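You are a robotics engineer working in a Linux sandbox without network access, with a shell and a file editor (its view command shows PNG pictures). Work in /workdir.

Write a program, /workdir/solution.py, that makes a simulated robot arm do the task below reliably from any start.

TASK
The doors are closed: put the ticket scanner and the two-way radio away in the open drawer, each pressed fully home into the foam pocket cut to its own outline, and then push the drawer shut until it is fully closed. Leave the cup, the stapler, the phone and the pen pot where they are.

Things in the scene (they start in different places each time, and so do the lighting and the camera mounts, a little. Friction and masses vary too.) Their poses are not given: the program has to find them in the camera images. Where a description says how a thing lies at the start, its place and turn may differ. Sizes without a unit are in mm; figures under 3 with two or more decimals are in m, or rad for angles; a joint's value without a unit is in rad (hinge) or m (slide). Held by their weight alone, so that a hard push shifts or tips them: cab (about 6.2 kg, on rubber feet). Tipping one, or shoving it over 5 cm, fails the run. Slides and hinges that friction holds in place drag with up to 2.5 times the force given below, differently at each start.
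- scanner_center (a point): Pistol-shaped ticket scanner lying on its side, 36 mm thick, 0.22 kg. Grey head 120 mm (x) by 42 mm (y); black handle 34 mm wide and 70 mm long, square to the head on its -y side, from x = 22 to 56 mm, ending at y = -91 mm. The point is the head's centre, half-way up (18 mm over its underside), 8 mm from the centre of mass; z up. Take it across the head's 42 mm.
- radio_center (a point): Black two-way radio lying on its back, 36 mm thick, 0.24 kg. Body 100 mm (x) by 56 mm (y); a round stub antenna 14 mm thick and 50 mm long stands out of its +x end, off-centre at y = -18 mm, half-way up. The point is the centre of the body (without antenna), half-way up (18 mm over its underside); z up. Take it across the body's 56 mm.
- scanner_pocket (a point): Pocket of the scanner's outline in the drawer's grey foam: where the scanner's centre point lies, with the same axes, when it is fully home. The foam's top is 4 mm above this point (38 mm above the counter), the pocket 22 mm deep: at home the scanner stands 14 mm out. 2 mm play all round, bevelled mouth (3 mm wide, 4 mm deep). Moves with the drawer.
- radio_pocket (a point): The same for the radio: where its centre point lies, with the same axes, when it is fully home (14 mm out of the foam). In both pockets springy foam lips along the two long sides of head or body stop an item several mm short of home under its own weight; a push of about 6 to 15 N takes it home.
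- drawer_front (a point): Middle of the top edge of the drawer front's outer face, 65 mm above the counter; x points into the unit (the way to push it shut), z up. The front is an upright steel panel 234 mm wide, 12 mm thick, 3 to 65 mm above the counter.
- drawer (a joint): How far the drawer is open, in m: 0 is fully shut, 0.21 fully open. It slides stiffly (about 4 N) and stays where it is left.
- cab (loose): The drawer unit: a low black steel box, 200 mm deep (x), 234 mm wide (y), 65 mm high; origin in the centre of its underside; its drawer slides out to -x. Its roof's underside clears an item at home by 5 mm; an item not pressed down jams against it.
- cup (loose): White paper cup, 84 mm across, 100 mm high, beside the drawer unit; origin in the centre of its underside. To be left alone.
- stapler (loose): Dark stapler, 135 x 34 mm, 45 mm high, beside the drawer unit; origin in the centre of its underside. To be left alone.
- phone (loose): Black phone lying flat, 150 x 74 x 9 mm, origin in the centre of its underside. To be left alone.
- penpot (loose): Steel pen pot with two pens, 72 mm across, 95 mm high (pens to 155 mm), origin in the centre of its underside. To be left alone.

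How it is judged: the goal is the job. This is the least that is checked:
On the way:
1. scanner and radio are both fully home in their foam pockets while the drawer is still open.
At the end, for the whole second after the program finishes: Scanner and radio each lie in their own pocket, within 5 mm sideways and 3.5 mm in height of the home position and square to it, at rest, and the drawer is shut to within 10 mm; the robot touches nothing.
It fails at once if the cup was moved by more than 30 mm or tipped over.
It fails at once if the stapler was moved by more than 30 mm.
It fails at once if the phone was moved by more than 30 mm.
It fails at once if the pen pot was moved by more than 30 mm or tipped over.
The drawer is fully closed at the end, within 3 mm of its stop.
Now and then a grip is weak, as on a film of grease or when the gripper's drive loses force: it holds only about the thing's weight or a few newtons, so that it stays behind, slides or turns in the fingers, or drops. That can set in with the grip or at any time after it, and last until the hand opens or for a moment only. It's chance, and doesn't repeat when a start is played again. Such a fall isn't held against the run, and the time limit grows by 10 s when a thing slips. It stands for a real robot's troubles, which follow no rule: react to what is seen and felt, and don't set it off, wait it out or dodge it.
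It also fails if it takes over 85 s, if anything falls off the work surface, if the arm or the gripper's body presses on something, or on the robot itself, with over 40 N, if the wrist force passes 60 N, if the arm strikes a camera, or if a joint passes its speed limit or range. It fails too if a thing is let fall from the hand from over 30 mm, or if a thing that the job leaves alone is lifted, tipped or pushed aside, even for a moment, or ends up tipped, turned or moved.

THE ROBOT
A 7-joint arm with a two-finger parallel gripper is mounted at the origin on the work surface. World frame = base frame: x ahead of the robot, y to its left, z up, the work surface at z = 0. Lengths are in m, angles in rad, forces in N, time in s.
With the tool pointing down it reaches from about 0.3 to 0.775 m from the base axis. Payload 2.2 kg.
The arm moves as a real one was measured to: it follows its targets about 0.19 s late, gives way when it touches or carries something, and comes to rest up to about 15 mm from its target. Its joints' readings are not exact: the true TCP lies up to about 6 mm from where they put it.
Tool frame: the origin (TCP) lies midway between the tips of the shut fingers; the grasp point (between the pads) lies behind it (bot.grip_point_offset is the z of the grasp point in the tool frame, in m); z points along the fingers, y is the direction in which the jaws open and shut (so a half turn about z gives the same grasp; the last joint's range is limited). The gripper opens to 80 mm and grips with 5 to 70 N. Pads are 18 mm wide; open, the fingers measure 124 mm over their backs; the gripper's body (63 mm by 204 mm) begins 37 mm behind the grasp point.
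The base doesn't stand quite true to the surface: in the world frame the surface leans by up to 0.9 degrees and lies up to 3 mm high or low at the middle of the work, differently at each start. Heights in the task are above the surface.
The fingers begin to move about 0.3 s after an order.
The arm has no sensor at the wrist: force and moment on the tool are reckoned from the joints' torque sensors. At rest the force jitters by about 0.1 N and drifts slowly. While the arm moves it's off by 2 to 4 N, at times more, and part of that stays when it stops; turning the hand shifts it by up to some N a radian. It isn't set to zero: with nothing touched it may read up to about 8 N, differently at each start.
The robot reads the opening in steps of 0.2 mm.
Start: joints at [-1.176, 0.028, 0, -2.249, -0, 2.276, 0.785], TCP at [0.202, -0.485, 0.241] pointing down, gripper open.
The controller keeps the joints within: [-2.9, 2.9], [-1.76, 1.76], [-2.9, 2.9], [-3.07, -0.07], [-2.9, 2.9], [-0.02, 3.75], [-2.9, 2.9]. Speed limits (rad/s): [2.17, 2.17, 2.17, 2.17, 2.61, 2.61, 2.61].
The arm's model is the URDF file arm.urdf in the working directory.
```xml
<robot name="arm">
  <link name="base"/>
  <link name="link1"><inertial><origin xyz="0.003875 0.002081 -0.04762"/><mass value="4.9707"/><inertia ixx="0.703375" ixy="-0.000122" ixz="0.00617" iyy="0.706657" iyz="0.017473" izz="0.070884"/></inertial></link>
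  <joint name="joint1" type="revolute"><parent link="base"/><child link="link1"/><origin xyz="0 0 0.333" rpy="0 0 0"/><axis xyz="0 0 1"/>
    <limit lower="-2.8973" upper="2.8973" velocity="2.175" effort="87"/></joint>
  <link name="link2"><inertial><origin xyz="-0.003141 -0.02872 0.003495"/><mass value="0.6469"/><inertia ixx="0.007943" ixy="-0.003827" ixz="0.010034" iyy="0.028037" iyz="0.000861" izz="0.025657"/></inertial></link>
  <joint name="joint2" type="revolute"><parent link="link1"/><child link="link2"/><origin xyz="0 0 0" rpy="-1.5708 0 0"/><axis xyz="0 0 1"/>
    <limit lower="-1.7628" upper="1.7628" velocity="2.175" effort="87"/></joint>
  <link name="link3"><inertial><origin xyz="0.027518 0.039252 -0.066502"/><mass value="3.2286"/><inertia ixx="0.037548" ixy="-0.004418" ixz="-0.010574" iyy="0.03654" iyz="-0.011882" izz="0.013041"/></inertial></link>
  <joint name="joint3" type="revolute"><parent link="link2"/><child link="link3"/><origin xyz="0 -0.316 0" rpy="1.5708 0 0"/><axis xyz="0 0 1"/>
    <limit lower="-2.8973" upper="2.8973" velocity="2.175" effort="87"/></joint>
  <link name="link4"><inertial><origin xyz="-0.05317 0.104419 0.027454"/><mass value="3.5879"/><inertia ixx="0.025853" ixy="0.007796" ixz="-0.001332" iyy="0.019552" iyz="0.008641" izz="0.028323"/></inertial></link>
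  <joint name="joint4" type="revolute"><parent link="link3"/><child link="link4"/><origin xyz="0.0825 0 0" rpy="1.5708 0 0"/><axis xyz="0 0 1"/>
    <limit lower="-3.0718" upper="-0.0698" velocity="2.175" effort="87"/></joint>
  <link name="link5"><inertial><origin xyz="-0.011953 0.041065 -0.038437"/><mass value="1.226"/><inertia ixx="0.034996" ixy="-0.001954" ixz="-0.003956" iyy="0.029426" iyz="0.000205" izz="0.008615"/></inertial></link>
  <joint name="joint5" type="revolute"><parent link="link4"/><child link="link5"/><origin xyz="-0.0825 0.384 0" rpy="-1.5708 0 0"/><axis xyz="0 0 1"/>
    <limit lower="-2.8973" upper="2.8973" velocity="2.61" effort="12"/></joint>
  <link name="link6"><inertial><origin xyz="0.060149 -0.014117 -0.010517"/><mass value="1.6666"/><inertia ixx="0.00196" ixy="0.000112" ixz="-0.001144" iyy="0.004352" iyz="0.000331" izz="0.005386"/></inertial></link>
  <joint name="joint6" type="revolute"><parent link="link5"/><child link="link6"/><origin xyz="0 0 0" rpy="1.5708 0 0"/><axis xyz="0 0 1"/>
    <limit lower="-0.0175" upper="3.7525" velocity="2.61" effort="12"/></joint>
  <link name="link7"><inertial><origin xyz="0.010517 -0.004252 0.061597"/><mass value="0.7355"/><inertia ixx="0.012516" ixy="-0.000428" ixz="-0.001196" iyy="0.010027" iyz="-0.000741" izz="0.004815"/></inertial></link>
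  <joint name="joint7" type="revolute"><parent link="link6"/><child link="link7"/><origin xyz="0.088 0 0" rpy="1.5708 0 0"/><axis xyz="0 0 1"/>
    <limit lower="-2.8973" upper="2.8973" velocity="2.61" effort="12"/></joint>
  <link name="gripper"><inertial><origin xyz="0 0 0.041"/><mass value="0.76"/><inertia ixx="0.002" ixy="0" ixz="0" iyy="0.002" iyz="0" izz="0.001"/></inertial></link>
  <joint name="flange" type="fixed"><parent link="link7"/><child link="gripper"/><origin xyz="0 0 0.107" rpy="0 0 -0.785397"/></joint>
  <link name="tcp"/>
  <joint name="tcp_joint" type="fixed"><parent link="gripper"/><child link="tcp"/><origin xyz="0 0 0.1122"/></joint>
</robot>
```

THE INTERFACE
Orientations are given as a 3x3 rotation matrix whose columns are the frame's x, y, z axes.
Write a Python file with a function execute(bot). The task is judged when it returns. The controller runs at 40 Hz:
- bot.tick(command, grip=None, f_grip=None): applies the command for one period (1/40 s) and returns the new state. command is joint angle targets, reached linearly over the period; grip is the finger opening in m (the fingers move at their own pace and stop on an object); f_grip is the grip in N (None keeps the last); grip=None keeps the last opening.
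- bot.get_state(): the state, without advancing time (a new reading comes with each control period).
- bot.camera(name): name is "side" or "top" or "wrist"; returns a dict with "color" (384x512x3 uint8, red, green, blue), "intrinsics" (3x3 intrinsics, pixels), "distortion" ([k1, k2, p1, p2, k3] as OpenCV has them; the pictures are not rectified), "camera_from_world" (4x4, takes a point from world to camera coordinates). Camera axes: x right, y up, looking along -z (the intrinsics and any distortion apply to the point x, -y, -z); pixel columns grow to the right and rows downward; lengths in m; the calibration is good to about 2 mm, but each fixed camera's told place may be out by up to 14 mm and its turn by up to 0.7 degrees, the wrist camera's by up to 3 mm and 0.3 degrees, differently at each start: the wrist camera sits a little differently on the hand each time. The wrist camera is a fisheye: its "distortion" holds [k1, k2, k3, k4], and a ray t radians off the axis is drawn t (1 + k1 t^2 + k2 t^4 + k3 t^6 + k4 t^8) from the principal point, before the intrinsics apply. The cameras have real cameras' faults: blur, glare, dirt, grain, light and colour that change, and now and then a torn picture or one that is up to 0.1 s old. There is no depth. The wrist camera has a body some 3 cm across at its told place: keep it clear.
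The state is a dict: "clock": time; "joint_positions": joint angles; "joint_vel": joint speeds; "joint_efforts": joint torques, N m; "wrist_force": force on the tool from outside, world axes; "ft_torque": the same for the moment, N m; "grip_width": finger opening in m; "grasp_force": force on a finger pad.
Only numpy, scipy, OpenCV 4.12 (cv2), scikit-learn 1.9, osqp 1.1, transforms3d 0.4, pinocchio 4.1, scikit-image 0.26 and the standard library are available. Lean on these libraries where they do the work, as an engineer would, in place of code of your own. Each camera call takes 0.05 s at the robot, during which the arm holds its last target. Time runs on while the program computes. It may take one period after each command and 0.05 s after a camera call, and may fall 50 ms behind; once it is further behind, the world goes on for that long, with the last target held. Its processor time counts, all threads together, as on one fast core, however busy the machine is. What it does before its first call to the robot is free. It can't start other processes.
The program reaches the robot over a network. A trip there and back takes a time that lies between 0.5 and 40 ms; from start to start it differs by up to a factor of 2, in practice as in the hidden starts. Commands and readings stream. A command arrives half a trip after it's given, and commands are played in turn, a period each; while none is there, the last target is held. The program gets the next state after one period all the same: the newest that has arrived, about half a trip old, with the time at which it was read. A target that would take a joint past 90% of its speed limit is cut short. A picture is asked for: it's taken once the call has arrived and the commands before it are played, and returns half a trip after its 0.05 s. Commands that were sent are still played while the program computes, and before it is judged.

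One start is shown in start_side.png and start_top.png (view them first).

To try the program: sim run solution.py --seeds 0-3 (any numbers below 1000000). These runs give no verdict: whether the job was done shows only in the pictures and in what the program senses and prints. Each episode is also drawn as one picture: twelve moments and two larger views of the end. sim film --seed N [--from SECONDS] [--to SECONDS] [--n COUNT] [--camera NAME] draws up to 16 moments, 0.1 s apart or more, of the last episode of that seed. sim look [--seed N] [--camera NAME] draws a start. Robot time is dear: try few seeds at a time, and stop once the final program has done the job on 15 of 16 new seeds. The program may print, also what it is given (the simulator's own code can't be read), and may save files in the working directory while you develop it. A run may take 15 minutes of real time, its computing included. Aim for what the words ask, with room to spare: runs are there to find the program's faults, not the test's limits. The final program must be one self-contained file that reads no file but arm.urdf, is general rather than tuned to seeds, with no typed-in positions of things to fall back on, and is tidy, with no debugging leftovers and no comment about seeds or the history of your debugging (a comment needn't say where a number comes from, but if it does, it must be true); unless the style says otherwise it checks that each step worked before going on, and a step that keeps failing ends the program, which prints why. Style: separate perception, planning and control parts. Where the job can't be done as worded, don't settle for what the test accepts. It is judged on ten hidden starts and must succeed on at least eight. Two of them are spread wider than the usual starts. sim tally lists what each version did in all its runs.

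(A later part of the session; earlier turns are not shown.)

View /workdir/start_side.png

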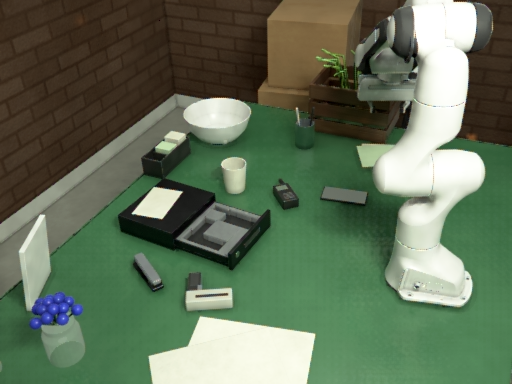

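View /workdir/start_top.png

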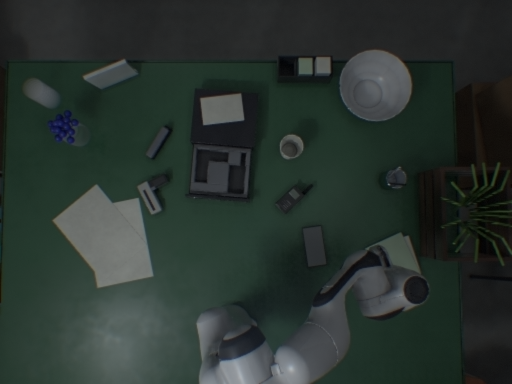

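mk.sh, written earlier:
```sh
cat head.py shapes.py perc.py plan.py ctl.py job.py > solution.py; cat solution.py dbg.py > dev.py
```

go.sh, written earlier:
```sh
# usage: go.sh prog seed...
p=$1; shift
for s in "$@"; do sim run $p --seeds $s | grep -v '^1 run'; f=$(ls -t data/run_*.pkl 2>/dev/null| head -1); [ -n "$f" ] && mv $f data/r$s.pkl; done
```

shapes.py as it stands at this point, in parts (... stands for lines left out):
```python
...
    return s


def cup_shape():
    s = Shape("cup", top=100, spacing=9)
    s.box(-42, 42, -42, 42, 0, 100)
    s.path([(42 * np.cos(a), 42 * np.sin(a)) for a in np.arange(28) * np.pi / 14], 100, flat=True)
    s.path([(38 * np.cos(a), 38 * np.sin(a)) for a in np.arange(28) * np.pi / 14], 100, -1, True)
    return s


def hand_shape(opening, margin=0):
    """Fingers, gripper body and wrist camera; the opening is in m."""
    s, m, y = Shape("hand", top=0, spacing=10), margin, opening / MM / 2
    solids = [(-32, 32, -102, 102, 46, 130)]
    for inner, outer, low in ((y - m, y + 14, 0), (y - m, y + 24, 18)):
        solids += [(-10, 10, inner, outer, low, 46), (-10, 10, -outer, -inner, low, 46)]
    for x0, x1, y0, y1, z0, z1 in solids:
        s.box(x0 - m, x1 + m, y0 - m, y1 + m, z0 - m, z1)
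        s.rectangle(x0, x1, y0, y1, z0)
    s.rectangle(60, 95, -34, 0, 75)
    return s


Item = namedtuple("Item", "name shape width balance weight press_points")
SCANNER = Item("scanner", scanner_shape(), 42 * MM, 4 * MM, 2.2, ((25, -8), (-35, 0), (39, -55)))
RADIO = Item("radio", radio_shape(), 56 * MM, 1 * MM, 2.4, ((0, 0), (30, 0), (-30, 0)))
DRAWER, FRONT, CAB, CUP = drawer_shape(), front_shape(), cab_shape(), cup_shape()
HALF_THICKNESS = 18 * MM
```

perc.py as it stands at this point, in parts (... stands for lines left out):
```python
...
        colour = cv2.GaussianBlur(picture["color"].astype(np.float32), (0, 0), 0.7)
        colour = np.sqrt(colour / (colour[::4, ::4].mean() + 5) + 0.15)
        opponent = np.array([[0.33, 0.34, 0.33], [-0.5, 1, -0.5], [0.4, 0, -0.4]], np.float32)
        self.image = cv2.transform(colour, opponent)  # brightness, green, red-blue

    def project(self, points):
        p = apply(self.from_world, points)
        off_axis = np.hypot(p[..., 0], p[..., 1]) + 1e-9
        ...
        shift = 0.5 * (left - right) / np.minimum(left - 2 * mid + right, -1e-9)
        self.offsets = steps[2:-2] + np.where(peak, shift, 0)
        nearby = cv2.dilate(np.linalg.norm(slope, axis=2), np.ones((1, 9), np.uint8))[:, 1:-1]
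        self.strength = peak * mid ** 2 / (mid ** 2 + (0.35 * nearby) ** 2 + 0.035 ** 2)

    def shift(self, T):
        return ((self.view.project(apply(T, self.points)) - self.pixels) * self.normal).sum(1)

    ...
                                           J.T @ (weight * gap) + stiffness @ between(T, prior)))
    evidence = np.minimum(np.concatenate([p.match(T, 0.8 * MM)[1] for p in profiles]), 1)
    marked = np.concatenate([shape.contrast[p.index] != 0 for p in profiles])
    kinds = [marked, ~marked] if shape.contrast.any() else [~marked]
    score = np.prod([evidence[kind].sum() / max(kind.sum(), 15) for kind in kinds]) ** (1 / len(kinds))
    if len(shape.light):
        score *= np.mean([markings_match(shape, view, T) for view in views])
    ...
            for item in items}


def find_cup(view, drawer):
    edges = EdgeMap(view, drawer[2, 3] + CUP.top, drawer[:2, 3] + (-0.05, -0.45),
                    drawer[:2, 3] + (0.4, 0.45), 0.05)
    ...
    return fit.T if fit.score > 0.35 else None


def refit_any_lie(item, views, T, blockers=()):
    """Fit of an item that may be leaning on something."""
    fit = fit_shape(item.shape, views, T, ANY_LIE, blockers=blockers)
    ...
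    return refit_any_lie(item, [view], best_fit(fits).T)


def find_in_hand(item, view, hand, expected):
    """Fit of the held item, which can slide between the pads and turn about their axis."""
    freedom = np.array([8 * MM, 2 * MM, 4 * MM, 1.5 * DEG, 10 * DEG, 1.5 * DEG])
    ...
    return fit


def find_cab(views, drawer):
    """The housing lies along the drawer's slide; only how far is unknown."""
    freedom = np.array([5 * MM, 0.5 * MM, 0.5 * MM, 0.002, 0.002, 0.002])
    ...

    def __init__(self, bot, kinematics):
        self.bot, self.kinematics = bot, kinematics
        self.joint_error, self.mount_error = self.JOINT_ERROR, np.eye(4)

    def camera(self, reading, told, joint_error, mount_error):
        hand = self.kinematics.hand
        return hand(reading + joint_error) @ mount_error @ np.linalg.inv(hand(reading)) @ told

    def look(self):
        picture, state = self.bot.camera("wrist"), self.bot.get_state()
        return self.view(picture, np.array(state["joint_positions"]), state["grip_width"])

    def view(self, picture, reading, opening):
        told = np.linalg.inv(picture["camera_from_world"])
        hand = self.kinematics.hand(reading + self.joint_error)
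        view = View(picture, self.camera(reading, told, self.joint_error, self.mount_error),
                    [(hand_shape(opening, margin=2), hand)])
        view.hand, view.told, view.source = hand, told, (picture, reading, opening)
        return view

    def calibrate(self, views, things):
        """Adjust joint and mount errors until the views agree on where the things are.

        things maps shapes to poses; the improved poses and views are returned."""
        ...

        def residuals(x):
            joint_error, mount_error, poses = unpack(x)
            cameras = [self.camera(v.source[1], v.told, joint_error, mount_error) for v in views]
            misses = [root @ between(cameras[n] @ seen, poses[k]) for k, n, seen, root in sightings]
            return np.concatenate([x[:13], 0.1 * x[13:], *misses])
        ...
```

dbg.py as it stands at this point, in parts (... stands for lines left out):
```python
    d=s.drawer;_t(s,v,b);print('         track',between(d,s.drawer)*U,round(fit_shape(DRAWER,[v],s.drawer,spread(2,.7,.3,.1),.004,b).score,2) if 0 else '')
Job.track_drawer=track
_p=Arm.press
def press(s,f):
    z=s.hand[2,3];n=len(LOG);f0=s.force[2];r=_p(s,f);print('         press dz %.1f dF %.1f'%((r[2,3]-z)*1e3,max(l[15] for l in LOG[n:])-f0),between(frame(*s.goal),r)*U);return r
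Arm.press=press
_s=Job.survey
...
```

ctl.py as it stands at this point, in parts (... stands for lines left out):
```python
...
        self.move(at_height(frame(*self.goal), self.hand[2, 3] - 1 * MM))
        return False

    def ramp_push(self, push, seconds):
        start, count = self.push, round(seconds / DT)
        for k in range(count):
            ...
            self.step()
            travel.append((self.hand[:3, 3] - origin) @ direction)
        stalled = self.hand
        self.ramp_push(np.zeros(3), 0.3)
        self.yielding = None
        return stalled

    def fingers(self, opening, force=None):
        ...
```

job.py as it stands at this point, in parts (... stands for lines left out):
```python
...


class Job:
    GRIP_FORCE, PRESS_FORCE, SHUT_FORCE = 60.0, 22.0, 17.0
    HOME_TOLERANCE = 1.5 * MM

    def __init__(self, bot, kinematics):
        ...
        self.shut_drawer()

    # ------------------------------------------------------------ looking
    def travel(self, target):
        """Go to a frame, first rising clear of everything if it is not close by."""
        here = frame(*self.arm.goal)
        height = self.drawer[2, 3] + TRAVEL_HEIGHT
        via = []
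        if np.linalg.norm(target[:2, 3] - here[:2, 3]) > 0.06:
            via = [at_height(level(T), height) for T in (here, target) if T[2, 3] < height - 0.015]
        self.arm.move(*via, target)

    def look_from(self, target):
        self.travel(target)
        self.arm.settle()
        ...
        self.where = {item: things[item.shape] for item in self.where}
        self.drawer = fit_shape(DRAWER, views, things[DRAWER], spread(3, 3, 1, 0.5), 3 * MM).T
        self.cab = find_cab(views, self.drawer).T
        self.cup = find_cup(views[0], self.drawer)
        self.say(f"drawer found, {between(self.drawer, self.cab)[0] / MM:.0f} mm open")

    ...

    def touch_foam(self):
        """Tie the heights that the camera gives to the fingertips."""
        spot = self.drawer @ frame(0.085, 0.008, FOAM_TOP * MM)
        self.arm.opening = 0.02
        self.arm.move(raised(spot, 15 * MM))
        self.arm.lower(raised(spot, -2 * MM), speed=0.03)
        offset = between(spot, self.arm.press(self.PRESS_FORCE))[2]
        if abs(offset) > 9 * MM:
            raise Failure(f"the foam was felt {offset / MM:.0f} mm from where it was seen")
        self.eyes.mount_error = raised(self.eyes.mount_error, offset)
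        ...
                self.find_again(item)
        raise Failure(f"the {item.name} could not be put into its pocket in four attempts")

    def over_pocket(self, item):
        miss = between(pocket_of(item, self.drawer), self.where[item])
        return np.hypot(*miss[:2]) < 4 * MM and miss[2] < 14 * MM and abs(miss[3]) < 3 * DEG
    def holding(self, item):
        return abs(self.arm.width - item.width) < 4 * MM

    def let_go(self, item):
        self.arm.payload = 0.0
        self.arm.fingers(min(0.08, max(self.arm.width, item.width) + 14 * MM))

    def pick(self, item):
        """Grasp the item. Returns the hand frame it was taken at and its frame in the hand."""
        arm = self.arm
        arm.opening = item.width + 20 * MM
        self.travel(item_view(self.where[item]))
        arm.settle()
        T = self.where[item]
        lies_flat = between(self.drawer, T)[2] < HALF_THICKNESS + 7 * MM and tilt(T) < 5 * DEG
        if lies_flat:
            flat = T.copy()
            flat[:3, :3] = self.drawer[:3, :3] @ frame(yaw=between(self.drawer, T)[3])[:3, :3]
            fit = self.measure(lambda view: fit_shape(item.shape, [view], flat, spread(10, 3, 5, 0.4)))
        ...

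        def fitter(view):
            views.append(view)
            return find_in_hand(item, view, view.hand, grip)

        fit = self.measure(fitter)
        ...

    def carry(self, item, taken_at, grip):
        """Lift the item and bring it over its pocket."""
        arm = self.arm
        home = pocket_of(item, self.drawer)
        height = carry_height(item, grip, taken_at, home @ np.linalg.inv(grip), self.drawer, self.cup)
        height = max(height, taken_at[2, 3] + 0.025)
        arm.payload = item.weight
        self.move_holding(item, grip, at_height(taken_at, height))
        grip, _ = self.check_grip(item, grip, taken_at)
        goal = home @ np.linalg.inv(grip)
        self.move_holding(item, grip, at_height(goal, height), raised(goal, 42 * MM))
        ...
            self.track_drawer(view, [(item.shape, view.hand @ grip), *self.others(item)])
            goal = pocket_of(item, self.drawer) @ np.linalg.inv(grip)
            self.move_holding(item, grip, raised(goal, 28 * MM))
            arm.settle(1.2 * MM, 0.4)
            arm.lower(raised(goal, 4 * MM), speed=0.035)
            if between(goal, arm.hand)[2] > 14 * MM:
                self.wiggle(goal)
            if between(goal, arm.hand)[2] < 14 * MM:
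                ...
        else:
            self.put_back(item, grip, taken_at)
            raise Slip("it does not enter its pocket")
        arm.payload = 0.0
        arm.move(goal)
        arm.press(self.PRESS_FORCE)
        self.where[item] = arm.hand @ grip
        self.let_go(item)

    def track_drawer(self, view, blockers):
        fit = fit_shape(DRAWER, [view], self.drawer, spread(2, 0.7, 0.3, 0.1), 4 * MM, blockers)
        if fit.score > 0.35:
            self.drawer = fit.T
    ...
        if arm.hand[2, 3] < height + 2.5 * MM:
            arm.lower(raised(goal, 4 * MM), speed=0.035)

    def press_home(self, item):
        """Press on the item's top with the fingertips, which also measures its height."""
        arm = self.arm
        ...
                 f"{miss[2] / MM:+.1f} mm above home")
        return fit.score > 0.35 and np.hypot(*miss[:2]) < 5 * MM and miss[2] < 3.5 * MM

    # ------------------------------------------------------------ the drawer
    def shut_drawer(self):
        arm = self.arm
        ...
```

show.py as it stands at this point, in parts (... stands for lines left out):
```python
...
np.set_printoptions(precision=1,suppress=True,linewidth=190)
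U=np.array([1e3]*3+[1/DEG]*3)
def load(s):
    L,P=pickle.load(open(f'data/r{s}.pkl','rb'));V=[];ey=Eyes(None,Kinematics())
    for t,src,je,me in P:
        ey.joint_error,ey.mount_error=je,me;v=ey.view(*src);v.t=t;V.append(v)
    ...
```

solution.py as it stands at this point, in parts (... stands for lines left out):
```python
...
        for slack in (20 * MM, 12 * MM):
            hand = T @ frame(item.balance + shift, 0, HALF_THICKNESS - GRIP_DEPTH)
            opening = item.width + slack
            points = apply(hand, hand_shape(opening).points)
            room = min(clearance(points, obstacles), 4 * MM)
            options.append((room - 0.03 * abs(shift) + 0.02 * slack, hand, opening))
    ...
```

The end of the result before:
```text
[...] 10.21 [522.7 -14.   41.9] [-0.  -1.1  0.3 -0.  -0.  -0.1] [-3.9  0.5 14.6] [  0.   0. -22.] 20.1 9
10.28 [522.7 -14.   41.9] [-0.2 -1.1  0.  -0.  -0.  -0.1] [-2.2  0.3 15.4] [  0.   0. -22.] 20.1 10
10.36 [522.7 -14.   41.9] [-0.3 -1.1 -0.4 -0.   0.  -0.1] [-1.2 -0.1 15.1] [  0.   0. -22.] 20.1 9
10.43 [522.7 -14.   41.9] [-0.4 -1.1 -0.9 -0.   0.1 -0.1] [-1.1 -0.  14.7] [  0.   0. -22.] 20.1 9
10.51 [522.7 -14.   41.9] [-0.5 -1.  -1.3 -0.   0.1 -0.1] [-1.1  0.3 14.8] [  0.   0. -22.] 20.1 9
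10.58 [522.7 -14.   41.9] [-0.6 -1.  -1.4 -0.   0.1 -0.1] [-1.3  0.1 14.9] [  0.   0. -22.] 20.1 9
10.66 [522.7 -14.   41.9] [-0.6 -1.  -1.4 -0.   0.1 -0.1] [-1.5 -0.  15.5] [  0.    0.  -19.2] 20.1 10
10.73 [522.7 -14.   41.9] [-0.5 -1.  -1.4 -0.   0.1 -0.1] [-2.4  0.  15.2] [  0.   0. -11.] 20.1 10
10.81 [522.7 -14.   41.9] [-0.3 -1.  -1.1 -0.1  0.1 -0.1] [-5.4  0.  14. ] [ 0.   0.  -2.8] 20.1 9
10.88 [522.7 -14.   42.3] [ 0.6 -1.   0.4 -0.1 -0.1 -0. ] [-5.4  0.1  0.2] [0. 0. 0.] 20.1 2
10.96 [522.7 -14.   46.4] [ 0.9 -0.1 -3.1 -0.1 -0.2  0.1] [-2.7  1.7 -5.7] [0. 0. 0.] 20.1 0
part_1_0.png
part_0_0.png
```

View /workdir/pics/part_0_0.png

View /workdir/pics/part_1_0.png

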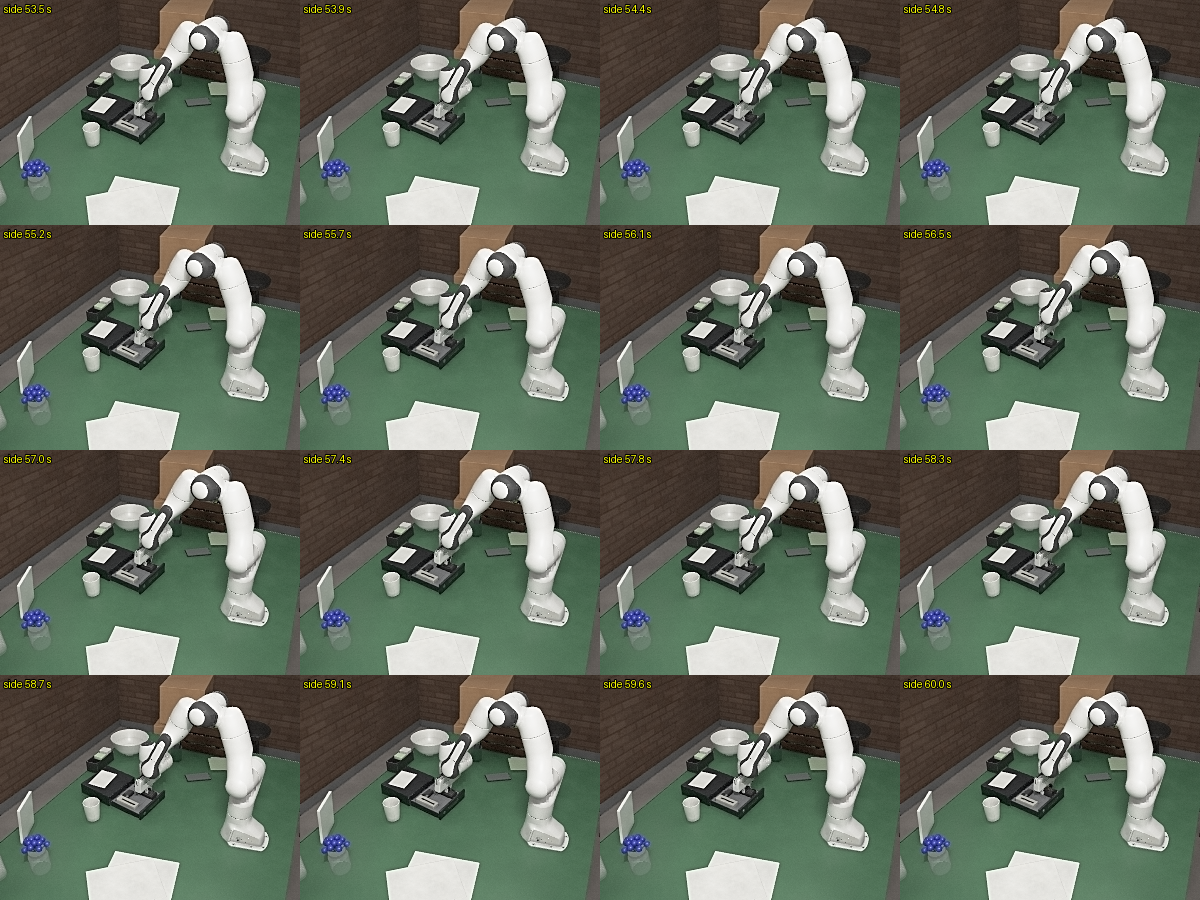

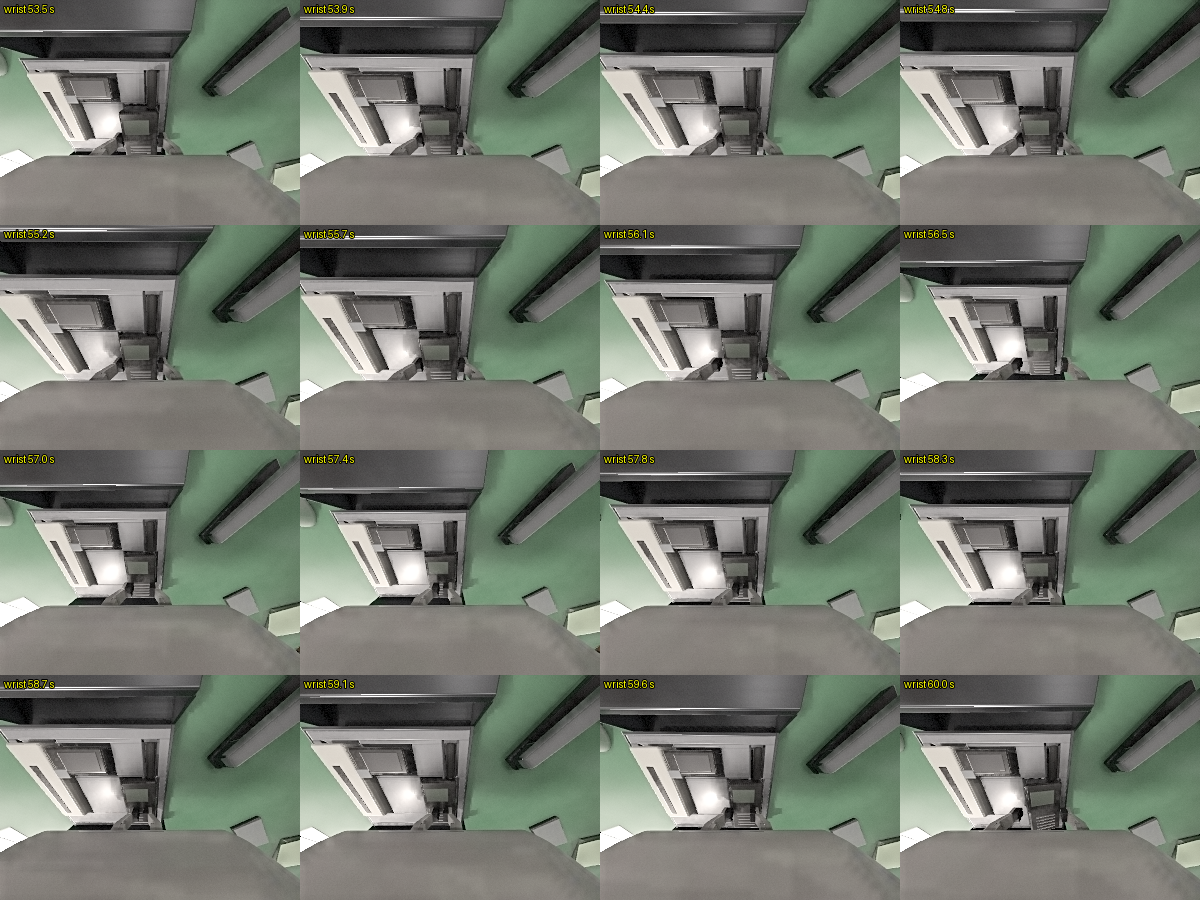

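```bash
cd /workdir; cat >> show.py <<'E'
def overlay(v,pairs,k=3,crop=None):
    m=cv2.resize(v.source[0]['color'][...,::-1],None,fx=k,fy=k,interpolation=cv2.INTER_CUBIC)
    for sh,T in pairs:
        W=apply(T,sh.points);ok=v.sees(W,pairs)
        for p in v.project(W[ok]):cv2.circle(m,tuple(np.round((p+.5)*k-.5).astype(int)),1,(0,0,255),-1)
    return m if crop is None else m[crop[2]*k:crop[3]*k,crop[0]*k:crop[1]*k]
E
python3 -c "
from show import *
L,V=load(0);ims=[]
for i,it,g in ((6,SCANNER,frame(-.004,0,-.0055)),(7,SCANNER,frame(-.004,0,-.0055)),(13,RADIO,frame(-.001,0,-.0055)),(14,RADIO,frame(-.001,0,-.0055))):
    v=V[i];f=find_in_hand(it,v,v.hand,g);print(between(v.hand,f.T)*U,f.score,np.sqrt(np.diag(np.linalg.inv(f.information)))*U)
    h=fit_shape(it.shape,[v],v.hand@g,spread(4,3,1,.1),.004);print('   ',between(v.hand,h.T)*U,h.score)
    ims.append(overlay(v,[(it.shape,f.T)],3,(130,430,40,340)))
cv2.imwrite('m.png',np.vstack([np.hstack(ims[:2]),np.hstack(ims[2:])]))
D=frame(*(np.array([437.51,-8.99,3.78,-8.41,0,.75])/U))
for view in V[:3]:
    e=EdgeMap(view, D[2, 3] + CUP.top, D[:2, 3] + (-0.05, -0.45),D[:2, 3] + (0.4, 0.45), 0.05)
    print([(f.score,f.T[:2,3]*1e3) for T in e.search(CUP, [0.0], 3, avoid=D) for f in [fit_shape(CUP, [view], T, spread(20, 4, 1, 0.5))]])
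"
```

View /workdir/m.png

```text
[-4.6 -1.1 -6.  -0.2 -2.4  0.3] 0.6653284299400377 [0.7 1.7 2.1 1.3 1.3 3.8]
    [-4.1 -1.4 -4.2 -0.1 -0.  -0. ] 0.677938876704762
[-4.8 -1.4 -6.3 -0.5 -2.   0.2] 0.6761638534617876 [0.7 1.7 2.1 1.3 1.2 4. ]
    [-4.6 -1.9 -4.9  0.2  0.   0. ] 0.6939517040992067
[-1.  -1.2 -3.1 -0.6  1.3 -0. ] 0.7531833825167691 [0.7 1.4 1.6 1.1 1.5 3.8]
    [-0.9 -1.5 -4.1 -0.3  0.  -0. ] 0.7261540368517146
[-1.4 -1.1 -5.2 -0.4  0.1 -0.2] 0.5272671569322257 [0.6 1.3 1.6 1.1 1.5 3.6]
    [-1.3 -1.3 -5.2 -0.2  0.  -0. ] 0.521268521450932
[(np.float64(0.3080240449276126), array([ 467.3, -216.3])), (np.float64(0.2871641936612194), array([696.7, 191.2])), (np.float64(0.19377735835837784), array([ 529.2, -164.9]))]
[(np.float64(0.32192727696071144), array([517.8, 110.2])), (np.float64(0.19097077260330395), array([ 471.5, -219.1])), (np.float64(0.19791430486030895), array([ 520.8, -174.1]))]
[(np.float64(0.14817424327696613), array([533.9, 144.8])), (np.float64(0.3096551161540393), array([698. , 195.6])), (np.float64(0.14540162444737123), array([529.3, 198.3]))]
```

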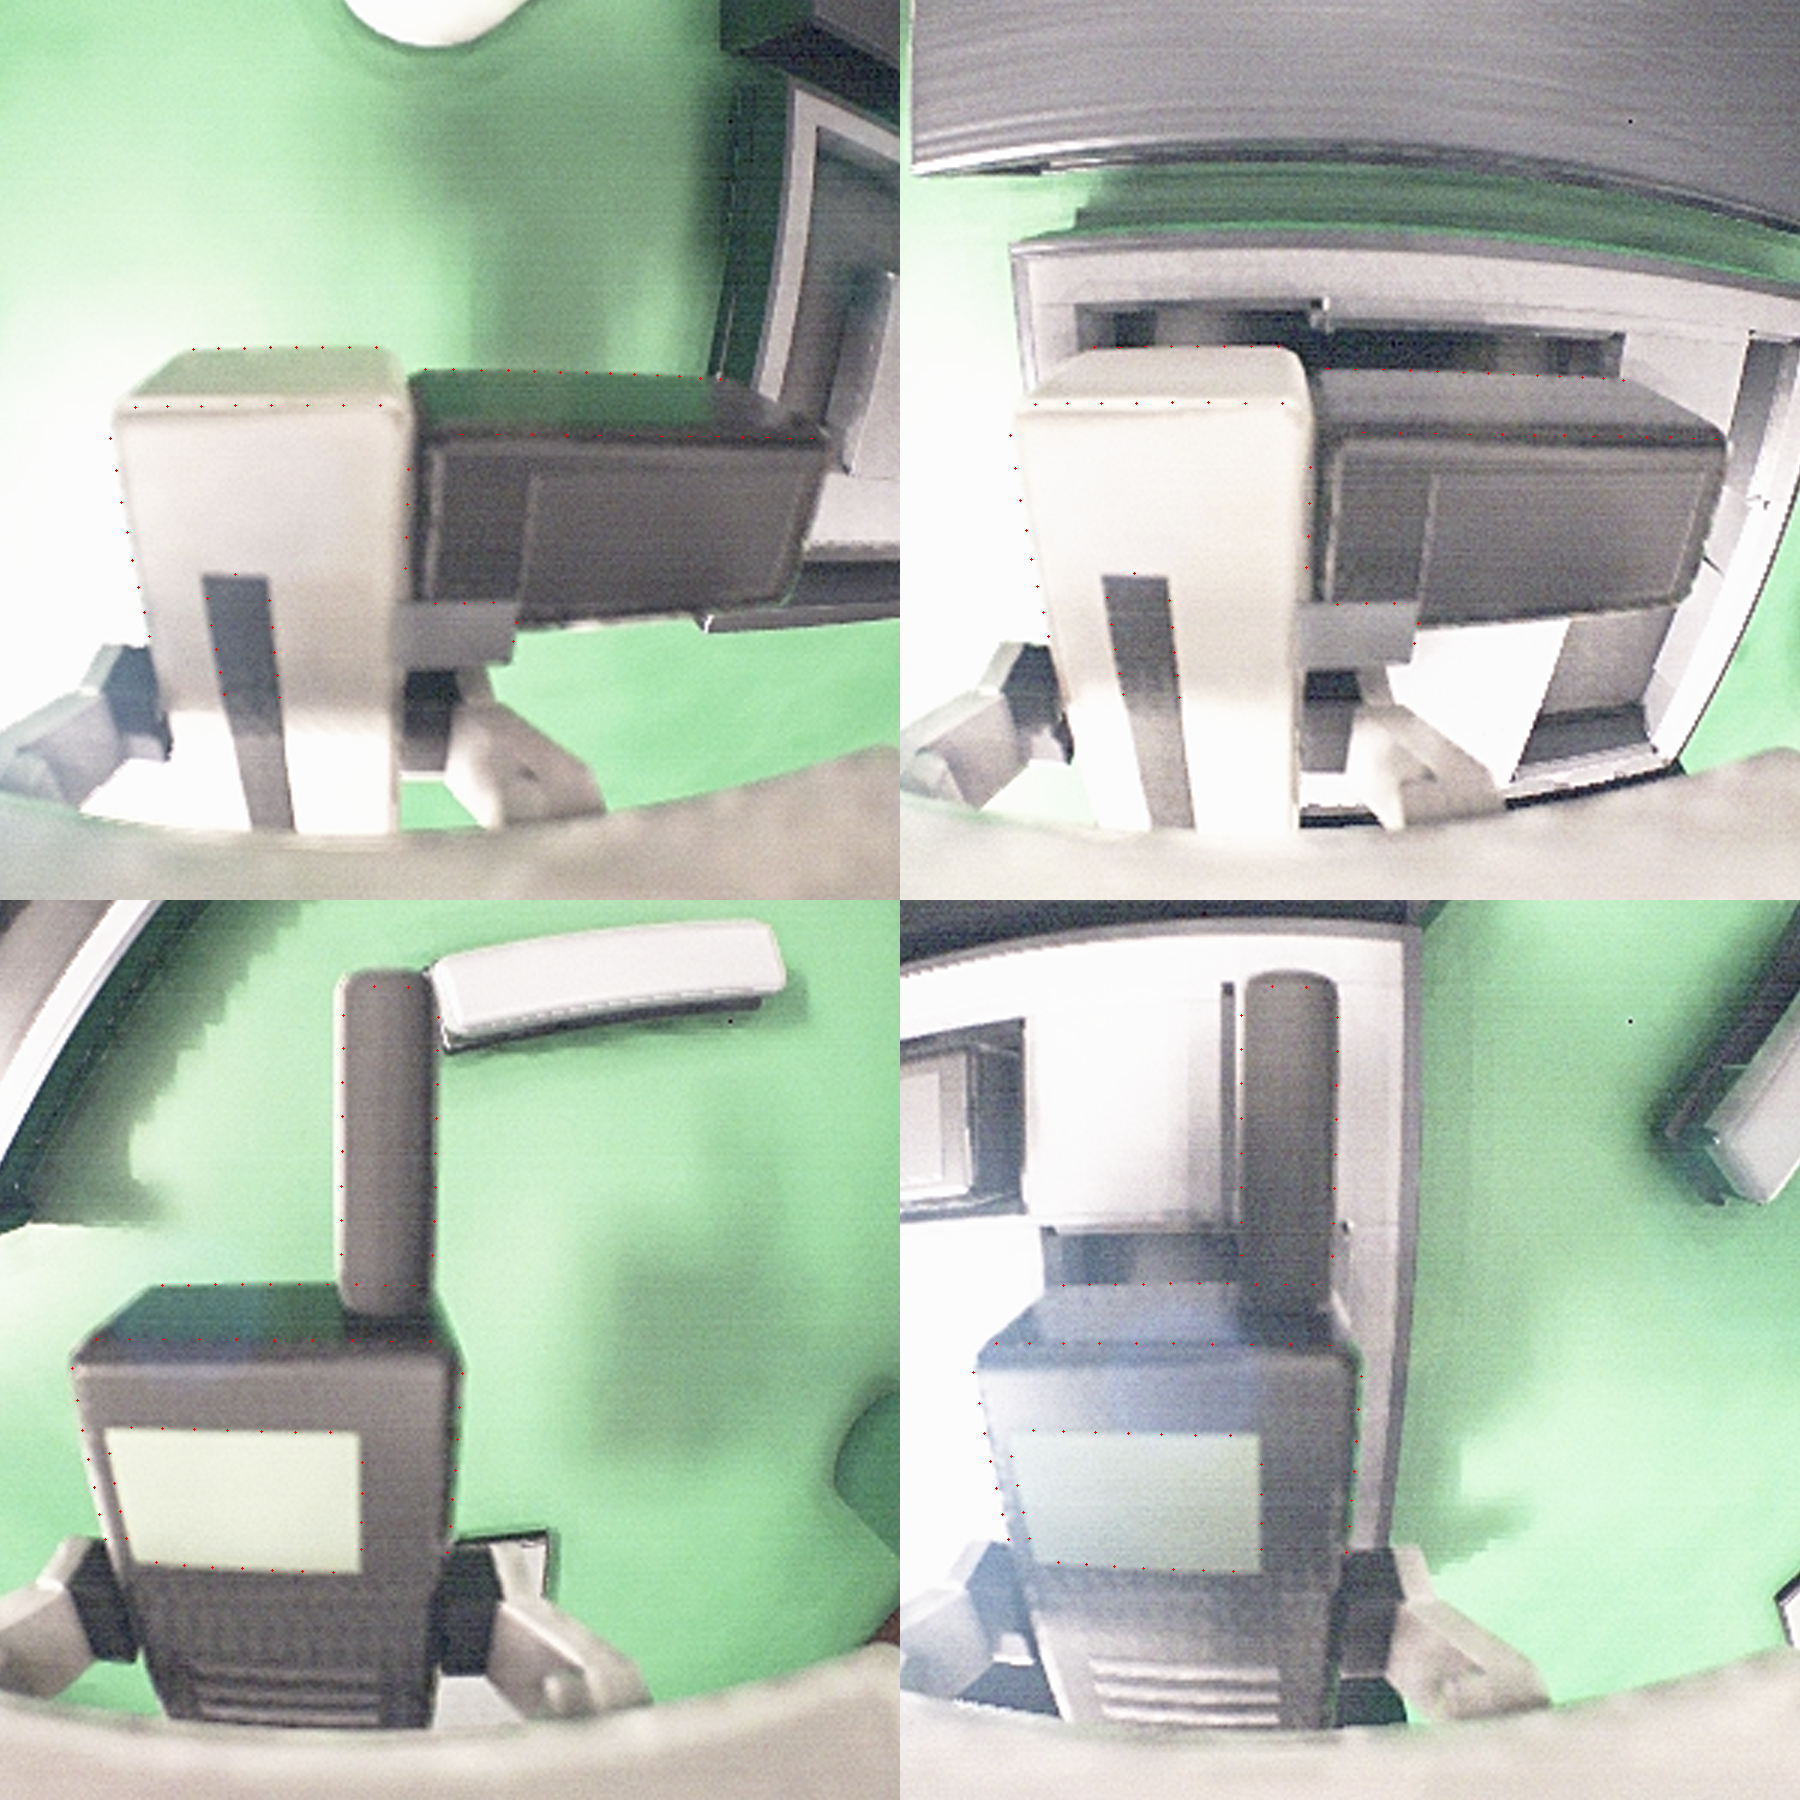

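```bash
cd /workdir; cat > ed.py <<'E'
import re
def sub(f,a,b,n=1):
    s=open(f).read();assert a in s,(f,a);open(f,'w').write(s.replace(a,b,n))
def rep(f,start,end,new):
    s=open(f).read();i=s.index(start);j=s.index(end,i+1) if end else len(s);open(f,'w').write(s[:i]+new+s[j:])
E
python3 - <<'E'
from ed import *
rep('shapes.py','def cup_shape','Item = ','''def cup_shape():
    s = Shape("cup", top=100, spacing=9)
    s.box(-42, 42, -42, 42, 0, 100)
    s.path([(42 * np.cos(a), 42 * np.sin(a)) for a in np.arange(28) * np.pi / 14], 100, flat=True)
    return s


def hand_shape(opening):
    """Fingers, gripper body and wrist camera; the opening is in m."""
    s, y = Shape("hand", top=0, spacing=10), opening / MM / 2
    s.box(-22, 22, -104, 104, 44, 130)
    s.box(-34, 34, -104, 104, 57, 130)
    s.rectangle(-32, 32, -102, 102, 46)
    s.rectangle(60, 95, -34, 0, 75)
    for thickness, low in ((14, 0), (22, 18)):
        for y0, y1 in ((y, y + thickness), (-y - thickness, -y)):
            s.box(-12, 12, y0 - 2, y1 + 2, low - 2, 46)
            s.rectangle(-10, 10, y0, y1, low)
    return s


''')
sub('shapes.py','((25, -8), (-35, 0), (39, -55))','((-15, 0), (40, 0), (39, -55))')
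sub('shapes.py','((0, 0), (30, 0), (-30, 0))','((4, 0), (30, 0), (-20, 0))')
sub('perc.py','hand_shape(opening, margin=2)','hand_shape(opening)')
rep('perc.py','def find_cup','def refit_any','''def find_cup(views, drawer):
    """The cup's frame, or None if its rim cannot be made out."""
    edges = EdgeMap(views[0], drawer[2, 3] + CUP.top, drawer[:2, 3] + (0.08, -0.42),
                    drawer[:2, 3] + (0.36, 0.42), 0.05)
    fit = best_fit(fit_shape(CUP, views, T, spread(20, 4, 1, 0.5))
                   for T in edges.search(CUP, [0.0], 3, avoid=drawer))
    return fit.T if fit.score > GOOD_FIT else None


''')
rep('perc.py','def find_in_hand','def find_cab','''def find_in_hand(item, view, expected):
    """Fit of the held item, which can slide between the pads and turn about their axis.

    A small turn is hard to see, so one is only believed if it is clear."""
    start = view.hand @ expected
    firm = fit_shape(item.shape, [view], start, spread(4, 3, 1, 0.1), reach=4 * MM)
    freedom = np.array([8 * MM, 2 * MM, 4 * MM, 1.5 * DEG, 10 * DEG, 0.5 * DEG])
    turns = (0,) if firm.score > 0.55 else (-24, -12, 0, 12, 24)
    pads = frame(z=6 * MM)
    starts = [view.hand @ pads @ frame(pitch=a * DEG) @ np.linalg.inv(pads) @ expected for a in turns]
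    loose = best_fit(fit_shape(item.shape, [view], T, freedom) for T in starts)
    clear = loose.score - firm.score > (0.0 if abs(between(start, loose.T)[4]) > 4 * DEG else 0.06)
    return loose if clear else firm


''')
rep('perc.py','        self.joint_error, self.mount_error = self.JOINT_ERROR','    def calibrate','''        self.joint_error, self.mount_error = self.JOINT_ERROR, np.eye(4)
        told = np.linalg.inv(bot.camera("wrist")["camera_from_world"])
        self.mount = np.linalg.inv(kinematics.hand(bot.get_state()["joint_positions"])) @ told

    def true_hand(self, picture, reading, joint_error):
        """The hand's frame at the moment of the picture."""
        told = np.linalg.inv(self.mount @ picture["camera_from_world"])
        return self.kinematics.hand(reading + joint_error) @ np.linalg.inv(self.kinematics.hand(reading)) @ told

    def look(self):
        picture, state = self.bot.camera("wrist"), self.bot.get_state()
        return self.view(picture, np.array(state["joint_positions"]), state["grip_width"])

    def view(self, picture, reading, opening):
        hand = self.true_hand(picture, reading, self.joint_error)
        view = View(picture, hand @ self.mount_error @ self.mount, [(hand_shape(opening), hand)])
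        view.hand, view.source = hand, (picture, reading, opening)
        return view

''')
sub('perc.py','[self.camera(v.source[1], v.told, joint_error, mount_error) for v in views]','[self.true_hand(*v.source[:2], joint_error) @ mount_error @ self.mount for v in views]')
sub('perc.py','''    def shift(self, T):''','''        self.glared = view.glare[tuple(self.pixels.astype(int).T[::-1])]

    def shift(self, T):''')
sub('perc.py','''+ 0.035 ** 2)

''','''+ 0.035 ** 2)
''')
sub('perc.py','''  # brightness, green, red-blue
''','''  # brightness, green, red-blue
        self.glare = cv2.blur(picture["color"][..., 1], (7, 7)) > 240
''')
sub('perc.py','''    kinds = [marked, ~marked] if shape.contrast.any() else [~marked]
''','''    readable = ~np.concatenate([p.glared for p in profiles])
    kinds = [kind & readable for kind in ([marked, ~marked] if shape.contrast.any() else [~marked])]
''')
rep('ctl.py','    def press(','    def shove','''    def press(self, unloaded, firm, most, home=None):
        """Press straight down with a rising force. Returns the hand's frame under load.

        The force rises to most, but only to firm once the hand is down at the height home, and
        no further if the hand sinks below that: then it is the thing underneath that gives way.
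        unloaded is the force reading with nothing touched. Follow with unload()."""
        self.yielding = self.UP
        while -self.push[2] < most + 14:
            load = self.forces[-1][2] - unloaded
            depth = -np.inf if home is None else home - self.hand[2, 3]
            if (depth > -0.7 * MM and load > firm) or depth > (1.5 if load > 5 else 6) * MM:
                break
            if load > most:
                self.wait(0.25)
                break
            self.push = self.push - (22 if load < 11 else 9) * DT * self.UP
            self.step()
        return self.hand

    def unload(self):
        self.ramp_push(np.zeros(3), 0.25)
        self.yielding = None

''')
sub('ctl.py','''        self.ramp_push(np.zeros(3), 0.3)
        self.yielding = None
''','''        self.unload()
''')
rep('ctl.py','    def ramp_push','    def press','')
sub('ctl.py','''        self.ramp_push(np.zeros(3), 0.25)
''','''        for self.push in np.linspace(self.push, np.zeros(3), 10):
            self.step()
''')
sub('job.py','''    GRIP_FORCE, PRESS_FORCE, SHUT_FORCE = 60.0, 22.0, 17.0
''','''    GRIP_FORCE, SHUT_FORCE = 60.0, 17.0
    # The lips take up to 15 N, and from about 20 N on the open drawer the unit rocks forward.
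    FIRM_PRESS, HARD_PRESS = 9.0, 16.5
''')
rep('job.py','    def travel','    def look_from','''    def travel(self, target):
        """Go to a frame, rising clear of everything first."""
        here = frame(*self.arm.goal)
        far = np.linalg.norm(target[:2, 3] - here[:2, 3]) > 0.08
        height = self.drawer[2, 3] + (TRAVEL_HEIGHT if far else 0.1)
        via = [at_height(T, height) for T in (here, target) if T[2, 3] < height - 0.015]
        self.arm.move(*via, target)

''')
sub('job.py','find_cup(views[0], self.drawer)','find_cup(views[:3], self.drawer)')
rep('job.py','        spot = self.drawer @ frame(0.085','        if abs(offset)','''        arm = self.arm
        spot = self.drawer @ frame(0.115, 0.008, FOAM_TOP * MM)
        arm.opening = 0.03
        arm.move(raised(spot, 20 * MM), raised(spot, 6 * MM))
        arm.settle(timeout=0.2)
        offset = between(spot, arm.press(arm.force[2], 6, 6))[2]
        arm.unload()
''')
rep('job.py','    def stow','    def over_pocket','''    def stow(self, item, presses=1):
        for _ in range(4):
            try:
                if not self.over_pocket(item):
                    self.insert(item, *self.carry(item, *self.pick(item)))
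                self.press_home(item, item.press_points[:presses])
                return
            except Slip as slip:
                self.say(f"{item.name}: {slip}")
                self.let_go(item)
                self.find_again(item)
        raise Failure(f"the {item.name} could not be put into its pocket in four attempts")

''')
rep('job.py','    def let_go','    def pick','''    def let_go(self, item):
        arm = self.arm
        arm.payload = 0.0
        if arm.opening == 0 and arm.width > 0.02:
            arm.fingers(min(0.08, arm.width + 12 * MM))
        elif arm.opening == 0:
            arm.opening = item.width + 20 * MM

''')
sub('job.py','find_in_hand(item, view, view.hand, grip)','find_in_hand(item, view, grip)')
sub('job.py','''            arm.settle(1.2 * MM, 0.4)
            arm.lower(raised(goal, 4 * MM), speed=0.035)''','''            arm.settle(1.2 * MM, 0.4)
            unloaded = arm.force[2]
            arm.lower(raised(goal, 3 * MM), speed=0.035)''')
rep('job.py','''        arm.payload = 0.0
        arm.move(goal)''','    def track_drawer','''        seated = arm.press(unloaded + item.weight, self.FIRM_PRESS, self.HARD_PRESS, goal[2, 3])
        self.where[item] = seated @ grip
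        arm.goal[2], arm.payload, arm.opening = seated[2, 3] + 1 * MM, 0.0, item.width + 8 * MM
        arm.unload()
        arm.fingers(arm.opening)

''')
sub('job.py','spread(2, 0.7, 0.3, 0.1), 4 * MM, blockers)','spread(3, 0.7, 0.3, 0.1), 6 * MM, blockers)')
rep('job.py','    def press_home','    # ------------------------------------------------------------ the drawer','''    def press_home(self, item, points):
        """Press on the item's top with the fingertips, which also measures its height."""
        arm = self.arm
        for x, y in points:
            spot = pocket_of(item, self.drawer) @ frame(x * MM, y * MM, HALF_THICKNESS)
            here, above = frame(*arm.goal), raised(spot, 16 * MM)
            if here[2, 3] < above[2, 3] - 2 * MM:
                arm.move(at_height(here, above[2, 3] + 4 * MM))
            arm.opening = 0.016
            arm.move(above)
            arm.fingers(arm.opening)
            arm.move(raised(spot, 6 * MM))
            arm.settle(timeout=0.1)
            unloaded = arm.force[2]
            for most in (self.HARD_PRESS, self.HARD_PRESS + 5):
                proud = between(spot, arm.press(unloaded, self.FIRM_PRESS, most, spot[2, 3]))[2]
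                if not self.HOME_TOLERANCE < proud < 12 * MM:
                    break
            arm.unload()
            self.say(f"{item.name} pressed, its top {proud / MM:+.1f} mm from home")
            if not -4 * MM < proud < 2 * self.HOME_TOLERANCE:
                raise Slip("it is not seated")
        self.where[item] = pocket_of(item, self.drawer)

    def confirm_stowed(self):
        """See both items flat in their pockets; one that looks wrong is pressed all over."""
        self.arm.opening = 0.05
        self.track_drawer(self.look_from(drawer_view(self.drawer)), self.others())
        for item in [item for item in self.where if not self.looks_home(item)]:
            self.where[item] = pocket_of(item, self.drawer)
            self.stow(item, presses=3)

    def looks_home(self, item):
        home = pocket_of(item, self.drawer)
        blockers = [(DRAWER, self.drawer), *self.others(item)]
        fit = self.measure(
            lambda view: fit_shape(item.shape, [view], home, spread(3, 3, 2, 3), 4 * MM, blockers))
        miss = between(home, fit.T)
        self.say(f"{item.name} seen {np.hypot(*miss[:2]) / MM:.1f} mm beside and "
                 f"{miss[2] / MM:+.1f} mm above home")
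        return (fit.score > GOOD_FIT and np.hypot(*miss[:2]) < 4.5 * MM and miss[2] < 2.5 * MM
                and np.hypot(*miss[4:]) < 3 * DEG)

''')
sub('dbg.py','''def press(s,f):
    z=s.hand[2,3];n=len(LOG);f0=s.force[2];r=_p(s,f);print('         press dz %.1f dF %.1f'%((r[2,3]-z)*1e3,max(l[15] for l in LOG[n:])-f0),between(frame(*s.goal),r)*U);return r''','''def press(s,f0,a,b,h=None):
    z=s.hand[2,3];n=len(LOG)-1;r=_p(s,f0,a,b,h);print('         press dz %.1f dF %.1f over home %.1f'%((r[2,3]-z)*1e3,max(l[15] for l in LOG[n:])-f0,(r[2,3]-(h or r[2,3]))*1e3),between(frame(*s.goal),r)*U);return r''')
sub('show.py','ey=Eyes(None,Kinematics())','''ey=Eyes.__new__(Eyes);ey.kinematics=Kinematics();ey.mount=np.linalg.inv(ey.kinematics.hand(P[3][1][1]))@np.linalg.inv(P[3][1][0]['camera_from_world'])''')
E
sh mk.sh; cp data/r0.pkl data/r0a.pkl; sh go.sh dev.py 0
```

```text
seed 0: ran (50.02 s, 0.49 s of it while the program computed)
  peaks (forces smoothed over 0.04 s; joint_speed as a share of its limit): {'wrist_N': 29.66, 'joint_speed': 0.66}
  printed:
             6.2 fit 0.77 in hand [  96.82  -29.97 -175.01   -3.52   -0.12    0.02] world [516.24 239.8   25.26  -3.58  -0.15   0.05] gf 0 w 80.0
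      7.7 s  drawer found, 207 mm open
              [ 0.    0.29  0.12  0.51  1.14 -0.13  1.34] [ 0.31 -0.07  0.    0.   -0.07 -0.02] [437.74  -9.13   3.75  -8.41  -0.     0.76] cup [0.7  0.19]
             press dz -4.8 dF 14.7 over home 0.0 [-2.07 -1.01 -5.   -0.02  0.45 -0.14]
      9.9 s  foam felt +1.0 mm from where it was seen
             11.9 fit 0.73 in hand [ 26.72  -0.13 -88.73   0.4   -0.27   0.79] world [516.3  239.21  25.68  -3.71  -0.09   0.79] gf 0 w 61.9
     13.9 s  scanner grasped
             14.7 fit 0.64 in hand [-4.72 -1.93 -5.41 -0.15  0.   -0.01] world [515.59 237.88 101.74  -3.79  -0.09   0.9 ] gf 60 w 41.6
             16.3 fit 0.71 in hand [-4.4  -1.89 -5.2   0.17 -0.    0.  ] world [569.38  42.72  81.46  -8.02   0.1    0.7 ] gf 60 w 41.6
             track [-1.11 -0.51 -0.06 -0.01  0.    0.  ] 
             press dz -6.2 dF 12.0 over home 0.2 [-0.97 -1.29 -2.75 -0.03  0.22 -0.12]
             press dz -8.4 dF 19.5 over home -0.2 [-3.28 -0.5  -6.23  0.01  0.53 -0.09]
     21.1 s  scanner pressed, its top -0.2 mm from home
             23.4 fit 0.68 in hand [ 25.5   -1.5  -89.12   0.16  -0.32   0.53] world [ 445.81 -261.28   19.72   28.51   -0.33    0.58] gf 0 w 76.1
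     25.4 s  radio grasped
             26.2 fit 0.69 in hand [-1.52 -1.2  -4.75 -0.38  0.01  0.01] world [ 446.06 -261.91  102.83   28.15   -0.48    0.6 ] gf 60 w 55.6
             28.1 fit 0.48 in hand [-1.41 -1.27 -4.57 -0.46  0.01 -0.  ] world [508.72 -84.24  79.19  -8.56   0.16   0.69] gf 60 w 55.6
             track [ 1.06  0.6  -0.08  0.13  0.01  0.  ] 
             press dz -6.3 dF 14.8 over home -0.3 [-1.55  0.37 -3.27 -0.02  0.3   0.01]
             press dz -5.6 dF 16.1 over home 0.4 [-3.02 -0.33 -5.58 -0.06  0.57  0.07]
     33.0 s  radio pressed, its top +0.4 mm from home
             track [-0.04 -0.12  0.16 -0.02  0.    0.  ] 
             34.7 fit 0.44 in hand [ 47.75  53.38 -91.15   0.79   0.69   1.64] world [569.09  42.47  38.9   -7.67   0.74   1.65] gf 0 w 49.9
     34.7 s  scanner seen 0.6 mm beside and -0.8 mm above home
             34.7 fit 0.65 in hand [  7.93 -80.64 -93.52   0.66   0.49   1.61] world [509.98 -84.23  36.54  -7.8    0.54   1.62] gf 0 w 49.9
     34.7 s  radio seen 0.7 mm beside and -1.4 mm above home
             press dz -7.0 dF 15.4 over home -0.3 [-3.76 -0.61 -6.26 -0.01  0.65 -0.21]
     36.6 s  scanner pressed, its top -0.3 mm from home
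             press dz -6.2 dF 18.5 over home -0.1 [-2.19 -1.2  -6.05 -0.14  0.52 -0.05]
     38.7 s  scanner pressed, its top -0.0 mm from home
             press dz -8.6 dF 18.3 over home 0.2 [-2.4  -0.65 -5.81  0.05  0.44 -0.03]
     40.8 s  scanner pressed, its top +0.2 mm from home
             48.5 fit 0.82 in hand [  37.2    -1.14 -124.3    -0.08   -1.88    0.05] world [640.43 -39.25   5.4   -8.37  -0.01   0.75] gf 0 w 20.1
     48.5 s  drawer pushed: felt +0.5 mm, seen +2.1 mm from shut
     48.5 s  done
seed 0 drawn, picture: /workdir/pics/film_8_0.png
```

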